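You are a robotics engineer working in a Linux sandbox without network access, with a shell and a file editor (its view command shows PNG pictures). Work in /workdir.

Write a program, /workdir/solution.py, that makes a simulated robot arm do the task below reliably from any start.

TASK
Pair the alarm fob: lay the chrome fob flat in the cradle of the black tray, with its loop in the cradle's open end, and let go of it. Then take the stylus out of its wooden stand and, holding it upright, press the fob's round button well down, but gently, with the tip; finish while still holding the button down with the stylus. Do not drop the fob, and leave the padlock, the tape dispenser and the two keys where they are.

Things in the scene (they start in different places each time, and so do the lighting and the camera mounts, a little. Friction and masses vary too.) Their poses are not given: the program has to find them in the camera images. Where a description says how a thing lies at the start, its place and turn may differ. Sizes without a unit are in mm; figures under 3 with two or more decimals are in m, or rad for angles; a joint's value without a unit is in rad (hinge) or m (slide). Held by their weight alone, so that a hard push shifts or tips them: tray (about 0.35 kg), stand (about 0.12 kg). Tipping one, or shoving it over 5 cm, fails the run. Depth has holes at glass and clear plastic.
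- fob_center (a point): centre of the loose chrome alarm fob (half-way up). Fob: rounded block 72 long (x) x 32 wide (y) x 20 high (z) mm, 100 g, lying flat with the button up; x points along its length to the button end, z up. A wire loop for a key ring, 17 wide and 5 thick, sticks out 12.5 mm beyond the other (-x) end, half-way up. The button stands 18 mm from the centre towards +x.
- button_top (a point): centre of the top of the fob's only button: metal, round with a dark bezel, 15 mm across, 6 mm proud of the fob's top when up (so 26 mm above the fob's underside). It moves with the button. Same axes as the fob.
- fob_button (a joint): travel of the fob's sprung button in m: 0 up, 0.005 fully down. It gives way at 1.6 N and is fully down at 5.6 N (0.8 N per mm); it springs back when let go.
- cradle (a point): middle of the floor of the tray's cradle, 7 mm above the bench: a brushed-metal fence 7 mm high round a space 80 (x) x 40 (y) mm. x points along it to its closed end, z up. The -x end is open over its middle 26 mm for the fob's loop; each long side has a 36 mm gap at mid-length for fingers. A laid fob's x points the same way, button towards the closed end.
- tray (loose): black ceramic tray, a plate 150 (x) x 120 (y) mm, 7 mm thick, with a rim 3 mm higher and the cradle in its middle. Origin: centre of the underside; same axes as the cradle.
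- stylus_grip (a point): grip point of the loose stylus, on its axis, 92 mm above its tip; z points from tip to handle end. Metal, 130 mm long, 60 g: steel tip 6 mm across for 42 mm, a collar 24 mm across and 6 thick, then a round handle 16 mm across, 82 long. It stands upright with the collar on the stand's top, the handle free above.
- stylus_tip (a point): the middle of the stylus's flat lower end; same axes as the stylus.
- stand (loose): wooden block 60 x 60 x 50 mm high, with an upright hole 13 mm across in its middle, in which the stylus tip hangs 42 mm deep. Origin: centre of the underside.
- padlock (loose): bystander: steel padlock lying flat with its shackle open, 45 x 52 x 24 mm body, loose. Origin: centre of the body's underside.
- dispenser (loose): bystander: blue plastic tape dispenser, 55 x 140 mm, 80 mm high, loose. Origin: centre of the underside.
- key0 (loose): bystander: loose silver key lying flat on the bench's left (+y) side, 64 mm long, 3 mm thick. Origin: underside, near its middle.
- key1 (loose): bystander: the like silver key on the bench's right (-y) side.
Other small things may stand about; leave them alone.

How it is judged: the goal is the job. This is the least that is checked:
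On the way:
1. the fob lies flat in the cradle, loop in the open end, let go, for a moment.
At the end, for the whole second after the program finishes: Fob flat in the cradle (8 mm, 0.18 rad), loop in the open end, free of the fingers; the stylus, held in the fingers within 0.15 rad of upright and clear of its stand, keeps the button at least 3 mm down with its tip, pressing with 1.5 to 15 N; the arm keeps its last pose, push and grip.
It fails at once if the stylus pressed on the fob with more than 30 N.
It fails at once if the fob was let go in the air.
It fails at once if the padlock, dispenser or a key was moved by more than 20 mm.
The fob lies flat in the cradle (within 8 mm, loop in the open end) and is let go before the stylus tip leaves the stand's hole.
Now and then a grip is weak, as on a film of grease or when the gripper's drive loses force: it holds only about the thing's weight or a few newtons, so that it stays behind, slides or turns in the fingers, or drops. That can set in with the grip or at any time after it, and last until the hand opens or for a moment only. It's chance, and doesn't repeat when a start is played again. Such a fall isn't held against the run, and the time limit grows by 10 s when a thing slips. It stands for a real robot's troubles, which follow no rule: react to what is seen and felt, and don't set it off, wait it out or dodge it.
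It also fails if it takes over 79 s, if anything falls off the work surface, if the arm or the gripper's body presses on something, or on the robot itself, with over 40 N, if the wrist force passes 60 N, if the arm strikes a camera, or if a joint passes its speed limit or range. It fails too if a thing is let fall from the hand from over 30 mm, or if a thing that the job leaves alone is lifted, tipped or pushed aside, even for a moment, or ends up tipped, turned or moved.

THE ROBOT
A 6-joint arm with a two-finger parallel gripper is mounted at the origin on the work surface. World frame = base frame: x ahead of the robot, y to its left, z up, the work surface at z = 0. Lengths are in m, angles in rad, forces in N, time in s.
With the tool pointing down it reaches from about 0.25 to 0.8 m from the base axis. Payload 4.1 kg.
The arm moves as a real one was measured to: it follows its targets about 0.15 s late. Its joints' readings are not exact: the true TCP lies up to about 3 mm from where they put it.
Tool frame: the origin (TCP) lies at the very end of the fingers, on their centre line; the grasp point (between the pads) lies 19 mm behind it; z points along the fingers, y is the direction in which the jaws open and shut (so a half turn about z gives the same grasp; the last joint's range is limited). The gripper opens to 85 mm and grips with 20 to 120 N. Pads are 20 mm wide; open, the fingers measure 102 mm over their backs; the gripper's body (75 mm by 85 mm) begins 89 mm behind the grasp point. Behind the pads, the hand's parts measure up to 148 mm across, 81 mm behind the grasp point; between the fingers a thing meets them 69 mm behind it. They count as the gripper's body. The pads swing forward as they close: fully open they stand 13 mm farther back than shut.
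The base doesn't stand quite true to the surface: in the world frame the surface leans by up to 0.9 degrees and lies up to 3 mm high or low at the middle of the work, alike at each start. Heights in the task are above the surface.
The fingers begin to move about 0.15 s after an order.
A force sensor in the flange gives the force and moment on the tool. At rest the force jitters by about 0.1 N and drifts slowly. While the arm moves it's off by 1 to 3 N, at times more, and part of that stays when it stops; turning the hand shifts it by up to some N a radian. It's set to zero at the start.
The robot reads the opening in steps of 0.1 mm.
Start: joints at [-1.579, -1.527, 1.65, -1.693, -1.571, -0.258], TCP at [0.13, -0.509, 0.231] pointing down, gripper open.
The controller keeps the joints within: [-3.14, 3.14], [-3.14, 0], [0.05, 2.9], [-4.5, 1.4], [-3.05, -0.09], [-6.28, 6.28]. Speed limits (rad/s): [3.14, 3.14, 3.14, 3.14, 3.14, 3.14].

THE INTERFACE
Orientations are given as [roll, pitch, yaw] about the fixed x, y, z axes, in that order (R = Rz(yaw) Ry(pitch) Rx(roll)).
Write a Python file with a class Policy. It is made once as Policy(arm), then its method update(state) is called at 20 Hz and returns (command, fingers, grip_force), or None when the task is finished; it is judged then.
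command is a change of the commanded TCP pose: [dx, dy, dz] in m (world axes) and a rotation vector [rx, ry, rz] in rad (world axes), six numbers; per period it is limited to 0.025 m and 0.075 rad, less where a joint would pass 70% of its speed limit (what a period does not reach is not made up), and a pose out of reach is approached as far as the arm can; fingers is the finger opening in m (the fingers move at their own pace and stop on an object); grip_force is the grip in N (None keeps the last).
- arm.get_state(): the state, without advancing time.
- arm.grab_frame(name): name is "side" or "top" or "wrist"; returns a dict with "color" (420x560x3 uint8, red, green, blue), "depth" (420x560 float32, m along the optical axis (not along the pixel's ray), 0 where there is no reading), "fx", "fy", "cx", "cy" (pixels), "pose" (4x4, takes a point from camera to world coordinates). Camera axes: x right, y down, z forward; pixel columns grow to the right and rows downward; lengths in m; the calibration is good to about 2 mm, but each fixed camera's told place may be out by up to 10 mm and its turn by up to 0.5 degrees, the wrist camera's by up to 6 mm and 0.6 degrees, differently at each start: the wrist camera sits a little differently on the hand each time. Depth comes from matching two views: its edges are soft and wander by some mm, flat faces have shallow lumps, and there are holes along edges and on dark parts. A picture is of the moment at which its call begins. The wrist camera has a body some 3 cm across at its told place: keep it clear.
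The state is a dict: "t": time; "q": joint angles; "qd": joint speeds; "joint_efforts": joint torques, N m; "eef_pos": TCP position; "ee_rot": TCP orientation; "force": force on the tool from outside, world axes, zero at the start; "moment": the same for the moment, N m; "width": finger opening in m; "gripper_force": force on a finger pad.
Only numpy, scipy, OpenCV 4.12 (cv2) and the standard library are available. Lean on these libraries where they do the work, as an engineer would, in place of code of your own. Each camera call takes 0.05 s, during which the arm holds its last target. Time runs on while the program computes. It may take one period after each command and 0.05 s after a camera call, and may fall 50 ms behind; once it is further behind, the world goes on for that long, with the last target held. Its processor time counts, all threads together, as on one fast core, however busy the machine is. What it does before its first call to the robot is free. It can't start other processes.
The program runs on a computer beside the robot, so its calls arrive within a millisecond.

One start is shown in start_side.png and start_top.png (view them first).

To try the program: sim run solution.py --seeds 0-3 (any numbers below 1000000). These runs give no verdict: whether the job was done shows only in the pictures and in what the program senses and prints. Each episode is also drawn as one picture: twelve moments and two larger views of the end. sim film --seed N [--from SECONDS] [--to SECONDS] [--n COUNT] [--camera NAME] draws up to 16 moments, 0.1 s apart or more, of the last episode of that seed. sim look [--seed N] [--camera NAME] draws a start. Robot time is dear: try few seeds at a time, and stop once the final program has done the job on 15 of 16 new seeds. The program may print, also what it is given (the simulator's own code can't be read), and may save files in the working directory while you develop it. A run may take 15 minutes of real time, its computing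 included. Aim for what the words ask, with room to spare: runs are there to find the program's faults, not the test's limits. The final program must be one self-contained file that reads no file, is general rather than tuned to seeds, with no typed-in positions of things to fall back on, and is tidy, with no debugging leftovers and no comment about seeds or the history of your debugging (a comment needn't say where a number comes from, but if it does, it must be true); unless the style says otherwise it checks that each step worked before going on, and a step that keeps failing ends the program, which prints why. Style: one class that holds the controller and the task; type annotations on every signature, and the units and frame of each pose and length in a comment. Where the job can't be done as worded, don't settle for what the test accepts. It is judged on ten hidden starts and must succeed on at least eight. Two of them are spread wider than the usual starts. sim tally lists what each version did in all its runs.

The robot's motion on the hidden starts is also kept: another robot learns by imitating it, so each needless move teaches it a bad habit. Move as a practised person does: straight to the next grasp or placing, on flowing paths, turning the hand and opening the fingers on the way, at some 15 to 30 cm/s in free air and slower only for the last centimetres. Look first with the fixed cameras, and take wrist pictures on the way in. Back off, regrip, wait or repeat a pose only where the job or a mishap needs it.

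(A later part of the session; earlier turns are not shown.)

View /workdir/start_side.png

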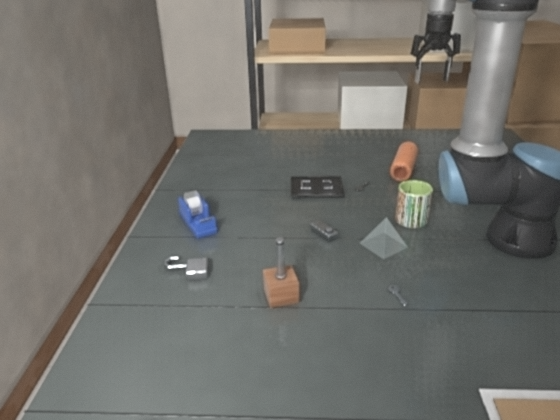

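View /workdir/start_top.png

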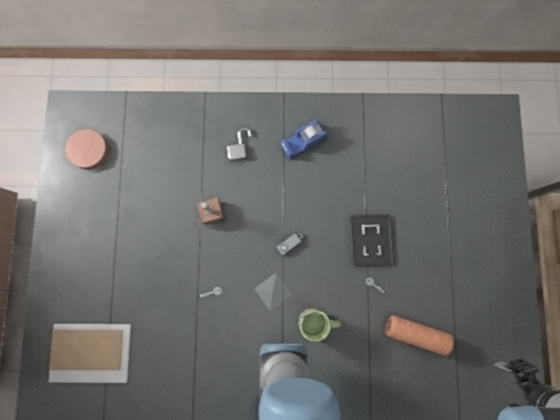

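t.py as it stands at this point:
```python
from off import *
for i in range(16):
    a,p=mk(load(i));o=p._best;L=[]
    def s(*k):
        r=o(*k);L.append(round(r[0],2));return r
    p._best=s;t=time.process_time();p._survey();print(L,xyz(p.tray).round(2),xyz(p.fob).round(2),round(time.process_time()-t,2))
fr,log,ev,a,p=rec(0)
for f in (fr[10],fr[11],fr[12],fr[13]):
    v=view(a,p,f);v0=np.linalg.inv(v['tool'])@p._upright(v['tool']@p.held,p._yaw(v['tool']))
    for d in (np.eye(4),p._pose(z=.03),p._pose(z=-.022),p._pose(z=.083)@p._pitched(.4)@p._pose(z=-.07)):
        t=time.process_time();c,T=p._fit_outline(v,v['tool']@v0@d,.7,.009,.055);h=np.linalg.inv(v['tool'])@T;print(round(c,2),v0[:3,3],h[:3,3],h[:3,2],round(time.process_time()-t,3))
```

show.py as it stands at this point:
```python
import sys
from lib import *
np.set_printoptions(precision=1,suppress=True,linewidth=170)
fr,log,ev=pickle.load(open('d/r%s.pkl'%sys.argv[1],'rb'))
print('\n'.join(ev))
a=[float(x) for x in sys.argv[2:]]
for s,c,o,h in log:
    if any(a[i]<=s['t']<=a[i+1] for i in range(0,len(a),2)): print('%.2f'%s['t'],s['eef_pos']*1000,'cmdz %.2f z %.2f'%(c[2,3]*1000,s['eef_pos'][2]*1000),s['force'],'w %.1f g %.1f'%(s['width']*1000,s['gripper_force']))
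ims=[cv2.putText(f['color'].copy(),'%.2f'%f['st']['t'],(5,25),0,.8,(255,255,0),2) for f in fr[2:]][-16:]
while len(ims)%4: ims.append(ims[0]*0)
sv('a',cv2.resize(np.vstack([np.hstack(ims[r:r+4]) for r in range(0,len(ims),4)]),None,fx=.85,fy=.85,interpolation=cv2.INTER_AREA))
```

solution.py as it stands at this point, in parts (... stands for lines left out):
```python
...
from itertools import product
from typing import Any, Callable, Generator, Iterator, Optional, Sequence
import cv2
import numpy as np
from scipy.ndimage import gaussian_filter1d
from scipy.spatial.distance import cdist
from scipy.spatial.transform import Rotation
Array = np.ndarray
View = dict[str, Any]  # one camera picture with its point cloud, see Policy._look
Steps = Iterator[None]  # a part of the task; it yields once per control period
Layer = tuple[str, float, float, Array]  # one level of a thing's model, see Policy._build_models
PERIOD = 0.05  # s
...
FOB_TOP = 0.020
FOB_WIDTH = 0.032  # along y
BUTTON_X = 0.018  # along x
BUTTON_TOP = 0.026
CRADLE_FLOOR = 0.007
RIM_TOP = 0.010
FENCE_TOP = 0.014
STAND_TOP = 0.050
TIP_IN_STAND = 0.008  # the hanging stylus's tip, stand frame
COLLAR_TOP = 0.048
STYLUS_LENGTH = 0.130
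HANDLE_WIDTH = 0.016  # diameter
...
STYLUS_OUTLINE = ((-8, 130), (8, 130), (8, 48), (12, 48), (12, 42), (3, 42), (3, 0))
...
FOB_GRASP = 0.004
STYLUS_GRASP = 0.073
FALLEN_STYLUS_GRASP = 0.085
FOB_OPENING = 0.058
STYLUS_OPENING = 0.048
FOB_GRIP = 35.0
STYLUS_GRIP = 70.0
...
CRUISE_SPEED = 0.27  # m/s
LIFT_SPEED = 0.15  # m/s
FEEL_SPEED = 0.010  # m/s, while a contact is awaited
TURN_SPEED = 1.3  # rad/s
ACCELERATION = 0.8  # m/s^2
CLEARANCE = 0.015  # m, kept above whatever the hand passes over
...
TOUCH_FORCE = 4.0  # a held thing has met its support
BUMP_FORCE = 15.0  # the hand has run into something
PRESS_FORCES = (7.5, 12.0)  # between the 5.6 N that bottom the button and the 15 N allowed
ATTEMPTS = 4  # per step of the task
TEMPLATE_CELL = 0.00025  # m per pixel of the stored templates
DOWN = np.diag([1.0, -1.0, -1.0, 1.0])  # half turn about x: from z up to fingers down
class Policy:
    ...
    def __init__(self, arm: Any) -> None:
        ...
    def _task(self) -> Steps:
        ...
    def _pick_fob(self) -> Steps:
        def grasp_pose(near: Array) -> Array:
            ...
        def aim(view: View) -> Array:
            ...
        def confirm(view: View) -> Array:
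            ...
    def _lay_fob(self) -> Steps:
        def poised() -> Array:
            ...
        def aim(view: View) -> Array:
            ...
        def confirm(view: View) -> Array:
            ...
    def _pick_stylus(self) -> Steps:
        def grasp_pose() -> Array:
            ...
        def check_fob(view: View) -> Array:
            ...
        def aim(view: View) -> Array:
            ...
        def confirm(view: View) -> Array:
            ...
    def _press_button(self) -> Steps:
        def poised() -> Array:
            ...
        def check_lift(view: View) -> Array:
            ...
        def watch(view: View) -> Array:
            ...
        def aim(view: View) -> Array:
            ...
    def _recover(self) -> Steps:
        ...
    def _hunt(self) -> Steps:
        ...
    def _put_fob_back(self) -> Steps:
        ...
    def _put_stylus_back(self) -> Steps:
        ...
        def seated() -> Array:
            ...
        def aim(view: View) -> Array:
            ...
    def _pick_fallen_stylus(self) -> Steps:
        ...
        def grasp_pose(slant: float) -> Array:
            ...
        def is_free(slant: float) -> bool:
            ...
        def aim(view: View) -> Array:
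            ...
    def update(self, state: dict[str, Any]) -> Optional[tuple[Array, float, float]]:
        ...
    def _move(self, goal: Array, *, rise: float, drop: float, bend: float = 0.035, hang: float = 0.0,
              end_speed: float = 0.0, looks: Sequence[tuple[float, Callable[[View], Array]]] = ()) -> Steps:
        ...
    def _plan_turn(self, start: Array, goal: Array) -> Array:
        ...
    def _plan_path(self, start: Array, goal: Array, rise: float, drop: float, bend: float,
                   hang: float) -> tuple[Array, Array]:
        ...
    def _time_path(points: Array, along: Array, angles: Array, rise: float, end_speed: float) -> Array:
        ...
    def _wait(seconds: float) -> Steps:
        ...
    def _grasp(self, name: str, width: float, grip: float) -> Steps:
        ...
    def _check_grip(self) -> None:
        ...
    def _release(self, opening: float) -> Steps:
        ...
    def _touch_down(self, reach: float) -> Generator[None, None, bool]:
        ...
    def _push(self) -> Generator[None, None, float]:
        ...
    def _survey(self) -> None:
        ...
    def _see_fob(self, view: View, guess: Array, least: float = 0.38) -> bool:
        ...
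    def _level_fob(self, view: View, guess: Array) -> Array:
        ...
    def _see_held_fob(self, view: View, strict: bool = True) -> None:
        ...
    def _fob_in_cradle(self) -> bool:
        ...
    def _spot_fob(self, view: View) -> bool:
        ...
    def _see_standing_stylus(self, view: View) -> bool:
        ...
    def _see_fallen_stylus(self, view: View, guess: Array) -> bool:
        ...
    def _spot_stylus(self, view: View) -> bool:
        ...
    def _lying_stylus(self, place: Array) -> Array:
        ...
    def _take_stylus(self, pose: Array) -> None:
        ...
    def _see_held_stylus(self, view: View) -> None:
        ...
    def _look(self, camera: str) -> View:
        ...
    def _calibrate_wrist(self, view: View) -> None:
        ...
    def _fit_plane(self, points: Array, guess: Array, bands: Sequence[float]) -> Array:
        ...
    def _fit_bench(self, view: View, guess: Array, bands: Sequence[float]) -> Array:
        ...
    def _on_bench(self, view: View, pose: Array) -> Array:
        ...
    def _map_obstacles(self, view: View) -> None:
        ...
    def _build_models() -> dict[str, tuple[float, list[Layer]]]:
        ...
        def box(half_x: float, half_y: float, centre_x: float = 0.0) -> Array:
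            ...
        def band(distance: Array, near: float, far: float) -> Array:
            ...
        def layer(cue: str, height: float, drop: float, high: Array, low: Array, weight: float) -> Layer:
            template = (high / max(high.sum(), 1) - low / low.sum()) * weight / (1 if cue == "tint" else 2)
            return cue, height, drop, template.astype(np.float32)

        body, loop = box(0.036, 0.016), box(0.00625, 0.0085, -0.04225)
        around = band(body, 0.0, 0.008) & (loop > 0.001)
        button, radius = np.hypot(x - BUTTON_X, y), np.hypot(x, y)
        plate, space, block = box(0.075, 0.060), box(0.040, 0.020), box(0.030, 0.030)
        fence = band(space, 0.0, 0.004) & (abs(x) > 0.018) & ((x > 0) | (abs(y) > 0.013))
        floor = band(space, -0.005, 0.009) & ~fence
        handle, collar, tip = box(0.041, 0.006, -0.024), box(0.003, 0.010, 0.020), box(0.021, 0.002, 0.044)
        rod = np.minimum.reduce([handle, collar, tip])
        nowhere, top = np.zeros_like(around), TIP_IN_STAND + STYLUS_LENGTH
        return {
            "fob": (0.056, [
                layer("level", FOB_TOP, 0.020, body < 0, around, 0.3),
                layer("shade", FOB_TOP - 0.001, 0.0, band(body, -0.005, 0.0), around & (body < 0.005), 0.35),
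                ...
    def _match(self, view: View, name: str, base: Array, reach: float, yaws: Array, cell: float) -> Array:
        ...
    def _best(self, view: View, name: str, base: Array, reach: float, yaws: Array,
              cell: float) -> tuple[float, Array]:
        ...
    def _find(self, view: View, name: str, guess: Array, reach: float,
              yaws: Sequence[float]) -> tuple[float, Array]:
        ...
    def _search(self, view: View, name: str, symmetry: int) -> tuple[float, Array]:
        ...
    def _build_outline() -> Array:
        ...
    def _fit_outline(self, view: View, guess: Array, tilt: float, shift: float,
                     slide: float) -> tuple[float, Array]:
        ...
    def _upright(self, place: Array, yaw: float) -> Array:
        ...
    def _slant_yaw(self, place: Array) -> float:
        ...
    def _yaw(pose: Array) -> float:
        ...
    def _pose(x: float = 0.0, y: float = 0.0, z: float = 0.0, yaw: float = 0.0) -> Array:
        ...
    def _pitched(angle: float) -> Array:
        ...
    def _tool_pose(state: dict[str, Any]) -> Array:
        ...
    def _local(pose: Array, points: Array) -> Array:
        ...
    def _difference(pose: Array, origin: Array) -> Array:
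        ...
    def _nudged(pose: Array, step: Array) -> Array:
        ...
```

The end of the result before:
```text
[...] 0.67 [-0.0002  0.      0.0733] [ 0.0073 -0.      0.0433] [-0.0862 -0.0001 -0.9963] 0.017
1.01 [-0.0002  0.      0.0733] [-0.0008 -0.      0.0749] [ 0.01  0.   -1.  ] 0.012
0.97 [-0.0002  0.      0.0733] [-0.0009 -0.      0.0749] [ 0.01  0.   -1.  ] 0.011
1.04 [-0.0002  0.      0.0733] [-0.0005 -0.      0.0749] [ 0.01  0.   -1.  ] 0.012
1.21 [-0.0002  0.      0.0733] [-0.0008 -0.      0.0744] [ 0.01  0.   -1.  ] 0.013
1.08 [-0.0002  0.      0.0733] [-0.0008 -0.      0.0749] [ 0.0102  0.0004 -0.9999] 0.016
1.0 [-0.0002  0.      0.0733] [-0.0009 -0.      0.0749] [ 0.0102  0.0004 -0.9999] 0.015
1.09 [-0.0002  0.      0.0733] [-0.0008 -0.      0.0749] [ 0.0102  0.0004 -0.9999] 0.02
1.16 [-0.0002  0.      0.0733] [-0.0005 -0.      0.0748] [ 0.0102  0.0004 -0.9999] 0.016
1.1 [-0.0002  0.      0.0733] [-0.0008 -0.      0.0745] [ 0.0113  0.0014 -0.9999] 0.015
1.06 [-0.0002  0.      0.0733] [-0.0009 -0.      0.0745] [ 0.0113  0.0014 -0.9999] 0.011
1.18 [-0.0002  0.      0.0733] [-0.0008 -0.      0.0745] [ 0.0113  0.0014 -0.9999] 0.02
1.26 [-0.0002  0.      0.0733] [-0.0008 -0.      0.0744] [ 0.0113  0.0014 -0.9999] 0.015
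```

```bash
cd /workdir; python3 - <<'E'
s=open('solution.py').read()
s=s.replace('''                layer("level", FOB_TOP, 0.020, body < 0, around, 0.3),
''','''                layer("level", FOB_TOP, 0.020, body < 0, around, 0.15),
                layer("level", FOB_TOP, 0.020, (body < 0) & (abs(x) > 0.02), around & (abs(x) < 0.02), 0.2),
''')
open('solution.py','w').write(s)
E
OMP_NUM_THREADS=1 python3 t.py 2>&1 | head -16 | cut -c36-60; sim run dev.py --seeds 1-6
```

```text
 0.58, 0.27, 0.22] [ 0.66
, 0.53, 0.27, 0.24] [ 0.6
 0.54, 0.26, 0.25] [ 0.63
, 0.49, 0.25, 0.23] [ 0.4
, 0.53, 0.26, 0.29] [ 0.5
, 0.49, 0.28, 0.22] [ 0.5
, 0.55, 0.26, 0.26] [ 0.5
, 0.5, 0.27, 0.24] [ 0.67
 0.42, 0.28, 0.25] [ 0.58
, 0.52, 0.25, 0.24] [ 0.4
, 0.43, 0.25, 0.26] [ 0.4
, 0.54, 0.25, 0.25] [ 0.6
 0.51, 0.27, 0.28] [ 0.64
 0.44, 0.24, 0.29] [ 0.66
 0.47, 0.27, 0.23] [ 0.51
, 0.56, 0.28, 0.24] [ 0.4
seed 1: ran (17.83 s, 0.33 s of it while the program computed)
  peaks (forces smoothed over 0.04 s; joint_speed as a share of its limit): {'wrist_N': 8.15, 'joint_speed': 0.27}
  printed:
    travel 13.9 fob in tray [-0.2, 1.1, 7.3, -2.8] tip in fob [18.7, 0.1, 12.4]
    Done: the fob is in its cradle and the stylus holds its button down.
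    rec 4
seed 2: ran (17.62 s, 0.47 s of it while the program computed)
  peaks (forces smoothed over 0.04 s; joint_speed as a share of its limit): {'wrist_N': 8.7, 'joint_speed': 0.25}
  printed:
    travel 5.8 fob in tray [-0.0, -1.9, 7.7, -0.0] tip in fob [18.4, 0.1, 19.5]
    Done: the fob is in its cradle and the stylus holds its button down.
    rec 2
seed 3: ran (17.72 s, 0.27 s of it while the program computed)
  peaks (forces smoothed over 0.04 s; joint_speed as a share of its limit): {'wrist_N': 10.09, 'joint_speed': 0.23}
  printed:
    travel 13.5 fob in tray [-0.1, 0.8, 7.0, 0.0] tip in fob [18.7, -0.0, 13.9]
    Done: the fob is in its cradle and the stylus holds its button down.
    rec 3
seed 4: ran (17.19 s, 0.29 s of it while the program computed)
  peaks (forces smoothed over 0.04 s; joint_speed as a share of its limit): {'wrist_N': 9.72, 'joint_speed': 0.36}
  printed:
    travel 5.7 fob in tray [1.2, -1.5, 6.2, 2.8] tip in fob [18.4, -0.0, 21.7]
    Done: the fob is in its cradle and the stylus holds its button down.
    rec 1
seed 5: ran (17.49 s, 0.74 s of it while the program computed)
  peaks (forces smoothed over 0.04 s; joint_speed as a share of its limit): {'wrist_N': 11.28, 'joint_speed': 0.54}
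  printed:
    travel 5.6 fob in tray [-0.1, -0.4, 6.3, -0.0] tip in fob [18.4, 0.4, 22.6]
    Done: the fob is in its cradle and the stylus holds its button down.
    rec 5
seed 6: ran (19.44 s, 0.49 s of it while the program computed)
  peaks (forces smoothed over 0.04 s; joint_speed as a share of its limit): {'wrist_N': 9.46, 'joint_speed': 0.53}
  printed:
    travel 5.9 fob in tray [0.5, -2.3, 7.2, 0.0] tip in fob [18.5, 0.4, 20.5]
    Done: the fob is in its cradle and the stylus holds its button down.
    rec 6
seed 1 drawn, picture: /workdir/pics/film_26_1.png
seed 2 drawn, picture: /workdir/pics/film_26_2.png
seed 3 drawn, picture: /workdir/pics/film_26_3.png
seed 4 drawn, picture: /workdir/pics/film_26_4.png
seed 5 drawn, picture: /workdir/pics/film_26_5.png
seed 6 drawn, picture: /workdir/pics/film_26_6.png
6 run
```

```bash
cd /workdir; python3 show.py 3 13.8 17 | cut -c1-110;  python3 show.py 4 13.8 17| cut -c1-110
```

View /workdir/pics/a.png

```text
0.00 search False tray 0.47 [494.6, -231.5, 8.7, -19.3]
0.00 search False stand 0.65 [587.7, 317.4, -0.2, 75.0]
0.00 search False fob 0.49 [483.5, 53.5, 4.8, -8.6]
2.92 fob 0.77 [481.7, 60.5, -0.8, -7.2]
3.22 fob 0.81 [482.3, 60.4, -0.7, -7.2]
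5.42 fob 0.50 [491.3, -123.4, 51.9, -15.6]
5.42 cradle 0.70 [495.3, -223.4, 1.7, -19.3]
5.67 fob 0.51 [494.0, -182.1, 50.6, -18.3]
5.67 cradle 0.54 [495.0, -224.1, 1.9, -19.3]
5.92 fob 0.53 [495.4, -219.4, 34.6, -19.3]
5.92 cradle 0.38 [495.0, -224.1, 2.0, -19.3]
7.12 fob 0.76 [495.3, -223.3, 9.1, -19.3]
9.17 stylus 0.63 [588.5, 332.9, -4.0, 75.0]
9.47 stylus 0.67 [588.5, 332.9, -4.0, 75.0]
10.97 outline 0.98 tool xz -1.2 72.8 pitch -0.015
11.22 outline 1.34 tool xz 0.1 72.4 pitch -0.000
12.72 outline 1.29 tool xz 0.1 72.4 pitch -0.000
13.17 fob 0.71 [495.6, -222.6, 9.1, -19.3]
13.17 outline 1.38 tool xz -0.3 72.0 pitch -0.005
13.42 fob 0.73 [495.5, -222.3, 8.8, -19.3]
13.42 outline 1.37 tool xz -0.6 72.0 pitch -0.005
13.72 outline 1.07 tool xz 0.1 72.0 pitch -0.000
16.37 outline 1.59 tool xz -0.2 64.4 pitch -0.000
13.82 [ 513.9 -226.6  122.6] cmdz 111.57 z 122.59 [-1.  -0.5 -1.1] w 15.6 g 8.0
13.87 [ 513.9 -227.   119.9] cmdz 110.17 z 119.93 [-1.5 -0.1 -0.8] w 15.6 g 8.0
13.92 [ 513.9 -227.2  117.3] cmdz 109.22 z 117.30 [-1.1  0.3 -0.5] w 15.6 g 8.0
13.97 [ 513.8 -227.2  114.6] cmdz 108.45 z 114.59 [-1.4  0.1 -1.1] w 15.6 g 8.0
14.02 [ 513.8 -227.3  112.4] cmdz 108.45 z 112.43 [-1.4  0.4 -0.5] w 15.6 g 8.0
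14.07 [ 513.7 -227.2  110.8] cmdz 108.45 z 110.78 [-2.1  0.4 -0.7] w 15.6 g 8.0
14.12 [ 513.7 -227.2  109.7] cmdz 107.95 z 109.67 [-1.5  0.6 -0.8] w 15.6 g 8.0
14.17 [ 513.7 -227.2  109. ] cmdz 107.45 z 109.03 [-1.5  0.5 -0.7] w 15.6 g 8.0
14.22 [ 513.7 -227.2  108.6] cmdz 106.95 z 108.65 [-1.5  0.5 -0.5] w 15.6 g 8.0
14.27 [ 513.7 -227.3  108.2] cmdz 106.45 z 108.24 [-1.7  0.5 -0.6] w 15.6 g 8.0
14.32 [ 513.7 -227.3  107.8] cmdz 105.95 z 107.78 [-1.3  0.1 -0.5] w 15.6 g 8.0
14.37 [ 513.7 -227.3  107.3] cmdz 105.45 z 107.35 [-1.   0.3  0.9] w 15.6 g 8.1
14.42 [ 513.8 -227.3  106.9] cmdz 104.95 z 106.93 [-1.2  0.1  1. ] w 15.6 g 8.0
14.47 [ 513.8 -227.3  106.4] cmdz 104.45 z 106.44 [-1.3  0.3  0.9] w 15.6 g 8.0
14.52 [ 513.8 -227.3  106. ] cmdz 103.95 z 105.96 [-1.5  0.3  0.8] w 15.6 g 8.0
14.57 [ 513.8 -227.3  105.4] cmdz 103.45 z 105.45 [-1.4  0.2  0.6] w 15.7 g 8.0
14.62 [ 513.8 -227.3  105. ] cmdz 102.95 z 104.96 [-1.4  0.2  0.7] w 15.7 g 8.0
14.67 [ 513.8 -227.3  104.5] cmdz 102.45 z 104.45 [-1.4  0.4  0.6] w 15.7 g 8.0
14.72 [ 513.8 -227.3  104. ] cmdz 101.95 z 103.96 [-1.9  0.5  0.8] w 15.7 g 8.0
14.77 [ 513.8 -227.3  103.5] cmdz 101.45 z 103.46 [-1.9  0.2  0.5] w 15.7 g 8.0
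14.82 [ 513.8 -227.3  103. ] cmdz 100.95 z 102.96 [-1.7 -0.   0.7] w 15.7 g 8.0
14.87 [ 513.8 -227.3  102.5] cmdz 100.45 z 102.46 [-1.7 -0.2  0.8] w 15.7 g 8.0
14.92 [ 513.8 -227.3  102. ] cmdz 99.95 z 101.95 [-1.7 -0.3  0.5] w 15.7 g 8.0
14.97 [ 513.8 -227.3  101.5] cmdz 99.45 z 101.47 [-1.8  0.3  0.7] w 15.7 g 8.0
15.02 [ 513.8 -227.3  101. ] cmdz 98.95 z 100.96 [-1.8 -0.3  0.6] w 15.7 g 8.0
15.07 [ 513.7 -227.3  100.5] cmdz 98.45 z 100.46 [-1.7 -0.3  0.6] w 15.7 g 8.0
15.12 [ 513.8 -227.3  100. ] cmdz 97.95 z 99.96 [-1.2 -0.3  0.8] w 15.7 g 8.0
15.17 [ 513.8 -227.3   99.5] cmdz 97.45 z 99.47 [-1.3  0.2  1.2] w 15.7 g 8.0
15.22 [ 513.8 -227.4   99. ] cmdz 96.95 z 98.98 [-1.5 -0.1  1.7] w 13.9 g 72.2
15.27 [ 513.8 -227.3   98.5] cmdz 96.45 z 98.51 [-1.6  0.   2.1] w 13.9 g 72.2
15.32 [ 513.8 -227.4   98. ] cmdz 95.95 z 98.04 [-1.8  0.4  2.2] w 13.9 g 72.3
15.37 [ 513.8 -227.3   97.6] cmdz 95.59 z 97.56 [-1.4  0.2  3. ] w 13.9 g 72.3
15.42 [ 513.8 -227.4   97.1] cmdz 95.23 z 97.11 [-1.5  0.4  3. ] w 13.9 g 72.3
15.47 [ 513.8 -227.4   96.7] cmdz 94.90 z 96.66 [-1.6  0.4  3.2] w 13.9 g 72.4
15.52 [ 513.8 -227.4   96.2] cmdz 94.64 z 96.24 [-1.5  0.3  3.5] w 13.9 g 72.4
15.57 [ 513.8 -227.4   95.9] cmdz 94.46 z 95.87 [-1.8  0.2  3.9] w 13.9 g 72.4
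15.62 [ 513.8 -227.4   95.5] cmdz 94.36 z 95.54 [-1.8  0.5  4.4] w 13.9 g 72.5
15.67 [ 513.8 -227.4   95.3] cmdz 94.26 z 95.26 [-1.4  0.6  4.7] w 13.9 g 72.5
15.72 [ 513.8 -227.4   95. ] cmdz 94.16 z 95.04 [-1.6  0.3  4.5] w 13.9 g 72.5
15.77 [ 513.9 -227.4   94.9] cmdz 94.06 z 94.88 [-1.4  0.6  4.7] w 13.9 g 72.5
15.82 [ 513.9 -227.4   94.7] cmdz 93.96 z 94.74 [-1.9  0.6  4.8] w 13.9 g 72.6
15.87 [ 513.9 -227.4   94.6] cmdz 93.86 z 94.63 [-1.7  0.6  4.8] w 13.9 g 72.6
15.92 [ 513.9 -227.4   94.5] cmdz 93.76 z 94.52 [-1.8  0.5  5. ] w 13.9 g 72.6
15.97 [ 513.9 -227.4   94.5] cmdz 93.66 z 94.46 [-2.1  0.5  6.2] w 13.9 g 72.7
16.02 [ 513.9 -227.5   94.4] cmdz 93.66 z 94.40 [-2.2  0.6  7. ] w 13.9 g 72.8
16.07 [ 513.9 -227.5   94.4] cmdz 93.66 z 94.36 [-2.4  1.   7.6] w 13.9 g 73.0
16.12 [ 514.  -227.5   94.3] cmdz 93.66 z 94.34 [-2.5  1.   8.4] w 13.9 g 73.0
16.17 [ 514.  -227.5   94.3] cmdz 93.66 z 94.31 [-2.4  1.1  8.6] w 13.9 g 73.1
16.22 [ 514.  -227.5   94.3] cmdz 93.66 z 94.31 [-2.7  1.   8.9] w 13.9 g 73.1
16.27 [ 514.  -227.5   94.3] cmdz 93.66 z 94.31 [-2.5  1.   9. ] w 13.9 g 73.1
16.32 [ 514.  -227.5   94.3] cmdz 93.66 z 94.31 [-2.6  1.2  8.9] w 13.9 g 73.1
16.37 [ 514.  -227.5   94.3] cmdz 93.66 z 94.31 [-2.6  1.1  8.8] w 13.9 g 73.1
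0.00 search False tray 0.45 [639.9, -261.5, -9.0, -4.3]
0.00 search False stand 0.67 [594.9, 168.5, -8.8, -171.4]
0.00 search False fob 0.53 [561.6, 60.2, -8.3, -34.3]
3.13 fob 0.69 [566.7, 46.2, 1.5, -32.9]
3.48 fob 0.71 [568.1, 46.7, 1.4, -32.9]
5.83 fob 0.43 [616.8, -160.7, 41.1, -9.2]
5.83 cradle 0.69 [647.9, -274.1, 3.6, -4.3]
6.08 fob 0.44 [634.0, -223.3, 43.2, -3.3]
6.08 cradle 0.69 [647.2, -274.1, 3.7, -4.3]
6.33 fob 0.47 [646.0, -268.3, 33.7, -3.2]
6.33 cradle 0.44 [647.1, -274.8, 3.8, -4.3]
7.63 fob 0.71 [647.5, -272.0, 10.7, -10.0]
9.28 stylus 0.60 [605.1, 155.9, 0.6, -171.4]
9.58 stylus 0.61 [605.1, 155.9, 0.5, -171.4]
11.08 outline 0.89 tool xz -0.4 73.6 pitch -0.005
11.33 outline 1.16 tool xz 1.6 73.6 pitch 0.015
12.33 outline 1.19 tool xz 0.8 73.6 pitch 0.010
12.78 fob 0.72 [647.5, -272.0, 10.8, -7.1]
12.78 outline 1.14 tool xz 0.3 73.6 pitch -0.000
13.03 fob 0.70 [647.4, -272.6, 11.1, -7.1]
13.03 outline 1.32 tool xz 1.6 73.6 pitch 0.015
13.33 outline 1.20 tool xz 0.7 73.6 pitch 0.005
16.48 outline 1.46 tool xz 0.0 65.6 pitch -0.000
13.83 [ 666.2 -274.5  112.5] cmdz 111.24 z 112.49 [ 2.2  4.8 -0.8] w 15.1 g 22.3
13.88 [ 666.2 -274.5  112.2] cmdz 110.74 z 112.24 [ 2.   4.9 -0.5] w 15.1 g 22.3
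13.93 [ 666.2 -274.6  111.9] cmdz 110.24 z 111.93 [ 1.8  5.2 -0.5] w 15.1 g 22.3
13.98 [ 666.2 -274.5  111.5] cmdz 109.74 z 111.51 [ 1.9  5.2 -0.2] w 15.1 g 22.3
14.03 [ 666.2 -274.6  111.1] cmdz 109.24 z 111.05 [ 2.   5.2 -0.5] w 15.1 g 22.3
14.08 [ 666.2 -274.6  110.6] cmdz 108.74 z 110.57 [ 2.   5.1 -0.2] w 15.1 g 22.3
14.13 [ 666.2 -274.5  110.1] cmdz 108.24 z 110.09 [1.6 5.2 0.4] w 15.1 g 22.4
14.18 [ 666.3 -274.6  109.7] cmdz 107.74 z 109.68 [2.3 4.9 1.9] w 15.1 g 22.3
14.23 [ 666.3 -274.6  109.3] cmdz 107.24 z 109.27 [1.9 5.2 2. ] w 15.1 g 22.3
14.28 [ 666.3 -274.6  108.8] cmdz 106.74 z 108.84 [1.6 5.3 2.3] w 15.1 g 22.3
14.33 [ 666.4 -274.6  108.4] cmdz 106.28 z 108.39 [1.6 4.8 2.5] w 15.1 g 22.3
14.38 [ 666.4 -274.6  107.9] cmdz 105.88 z 107.91 [1.4 5.  2.8] w 15.1 g 22.3
14.43 [ 666.4 -274.6  107.5] cmdz 105.42 z 107.49 [1.7 5.2 2.5] w 15.1 g 22.3
14.48 [ 666.4 -274.6  107. ] cmdz 104.94 z 107.03 [1.4 5.4 2.4] w 15.1 g 22.3
14.53 [ 666.4 -274.6  106.6] cmdz 104.52 z 106.59 [1.6 5.2 2.7] w 15.1 g 22.3
14.58 [ 666.4 -274.6  106.1] cmdz 104.09 z 106.12 [1.6 5.3 2.7] w 15.1 g 22.3
14.63 [ 666.4 -274.6  105.7] cmdz 103.67 z 105.69 [2.1 4.9 2.7] w 15.1 g 22.3
14.68 [ 666.4 -274.6  105.2] cmdz 103.28 z 105.23 [1.9 5.2 2.9] w 15.1 g 22.3
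14.73 [ 666.4 -274.6  104.8] cmdz 102.91 z 104.81 [1.7 5.3 3. ] w 15.2 g 22.3
14.78 [ 666.4 -274.6  104.4] cmdz 102.55 z 104.37 [2.  4.9 3. ] w 15.2 g 22.3
14.83 [ 666.4 -274.6  104. ] cmdz 102.18 z 103.97 [2.  5.2 2.9] w 15.2 g 22.3
14.88 [ 666.4 -274.6  103.6] cmdz 101.81 z 103.59 [2.  5.2 3. ] w 15.2 g 22.3
14.93 [ 666.4 -274.6  103.2] cmdz 101.44 z 103.21 [1.5 5.4 3. ] w 15.2 g 22.3
14.98 [ 666.4 -274.6  102.8] cmdz 101.09 z 102.84 [1.9 5.2 3. ] w 15.2 g 22.3
15.03 [ 666.4 -274.6  102.4] cmdz 100.73 z 102.45 [1.9 4.8 3. ] w 15.2 g 22.3
15.08 [ 666.4 -274.6  102.1] cmdz 100.31 z 102.06 [1.9 4.6 2.7] w 15.2 g 22.3
15.13 [ 666.4 -274.6  101.7] cmdz 99.93 z 101.70 [1.8 4.7 2.9] w 15.2 g 22.3
15.18 [ 666.4 -274.6  101.3] cmdz 99.49 z 101.32 [1.8 4.7 2.6] w 15.2 g 22.3
15.23 [ 666.4 -274.6  101. ] cmdz 99.06 z 100.95 [1.6 5.  2.7] w 15.2 g 22.3
15.28 [ 666.4 -274.6  100.6] cmdz 98.56 z 100.56 [1.7 4.9 2.2] w 15.2 g 22.3
15.33 [ 666.4 -274.6  100.1] cmdz 98.07 z 100.14 [1.8 4.8 2.3] w 15.2 g 22.3
15.38 [ 666.4 -274.6   99.7] cmdz 97.72 z 99.72 [2.2 4.6 3.1] w 13.9 g 72.2
15.43 [ 666.4 -274.6   99.3] cmdz 97.50 z 99.28 [1.9 4.8 3.7] w 13.9 g 72.2
15.48 [ 666.4 -274.6   98.9] cmdz 97.27 z 98.89 [1.8 4.7 3.6] w 13.9 g 72.3
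15.53 [ 666.4 -274.6   98.5] cmdz 97.04 z 98.51 [1.7 5.1 3.7] w 13.9 g 72.3
15.58 [ 666.4 -274.6   98.2] cmdz 96.86 z 98.21 [1.4 4.5 3.9] w 13.9 g 72.3
15.63 [ 666.4 -274.7   98. ] cmdz 96.67 z 97.97 [1.5 4.8 3.9] w 13.9 g 72.4
15.68 [ 666.4 -274.7   97.8] cmdz 96.55 z 97.75 [1.4 5.2 4.2] w 13.9 g 72.4
15.73 [ 666.5 -274.7   97.6] cmdz 96.45 z 97.56 [1.5 5.3 4.4] w 13.9 g 72.4
15.78 [ 666.5 -274.6   97.4] cmdz 96.35 z 97.38 [1.1 5.1 4.3] w 13.9 g 72.4
15.83 [ 666.5 -274.7   97.2] cmdz 96.25 z 97.22 [1.3 5.2 4.8] w 13.9 g 72.5
15.88 [ 666.5 -274.7   97.1] cmdz 96.15 z 97.11 [1.  5.2 4.9] w 13.9 g 72.5
15.93 [ 666.5 -274.7   97. ] cmdz 96.05 z 96.99 [1.  5.3 5. ] w 13.9 g 72.5
15.98 [ 666.5 -274.7   96.9] cmdz 95.95 z 96.91 [1.  5.3 5. ] w 13.9 g 72.5
16.03 [ 666.5 -274.7   96.8] cmdz 95.85 z 96.80 [0.5 5.1 5.7] w 13.9 g 72.6
16.08 [ 666.5 -274.7   96.8] cmdz 95.75 z 96.79 [0.9 5.2 6.4] w 13.9 g 72.7
16.13 [ 666.5 -274.7   96.8] cmdz 95.75 z 96.75 [0.5 5.5 7. ] w 13.9 g 72.8
16.18 [ 666.6 -274.7   96.7] cmdz 95.75 z 96.72 [0.6 5.7 7.7] w 13.9 g 72.9
16.23 [ 666.6 -274.7   96.7] cmdz 95.75 z 96.70 [0.4 5.5 8.1] w 13.9 g 73.0
16.28 [ 666.6 -274.7   96.7] cmdz 95.75 z 96.67 [0.5 5.4 8. ] w 13.9 g 73.0
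16.33 [ 666.6 -274.7   96.7] cmdz 95.75 z 96.69 [0.5 5.7 8.3] w 13.9 g 73.0
16.38 [ 666.6 -274.7   96.7] cmdz 95.75 z 96.68 [0.5 5.6 8.3] w 13.9 g 73.0
16.43 [ 666.6 -274.7   96.7] cmdz 95.75 z 96.65 [0.4 5.6 8.4] w 13.9 g 73.0
16.48 [ 666.6 -274.7   96.7] cmdz 95.75 z 96.66 [0.3 5.3 8.6] w 13.9 g 73.0
```

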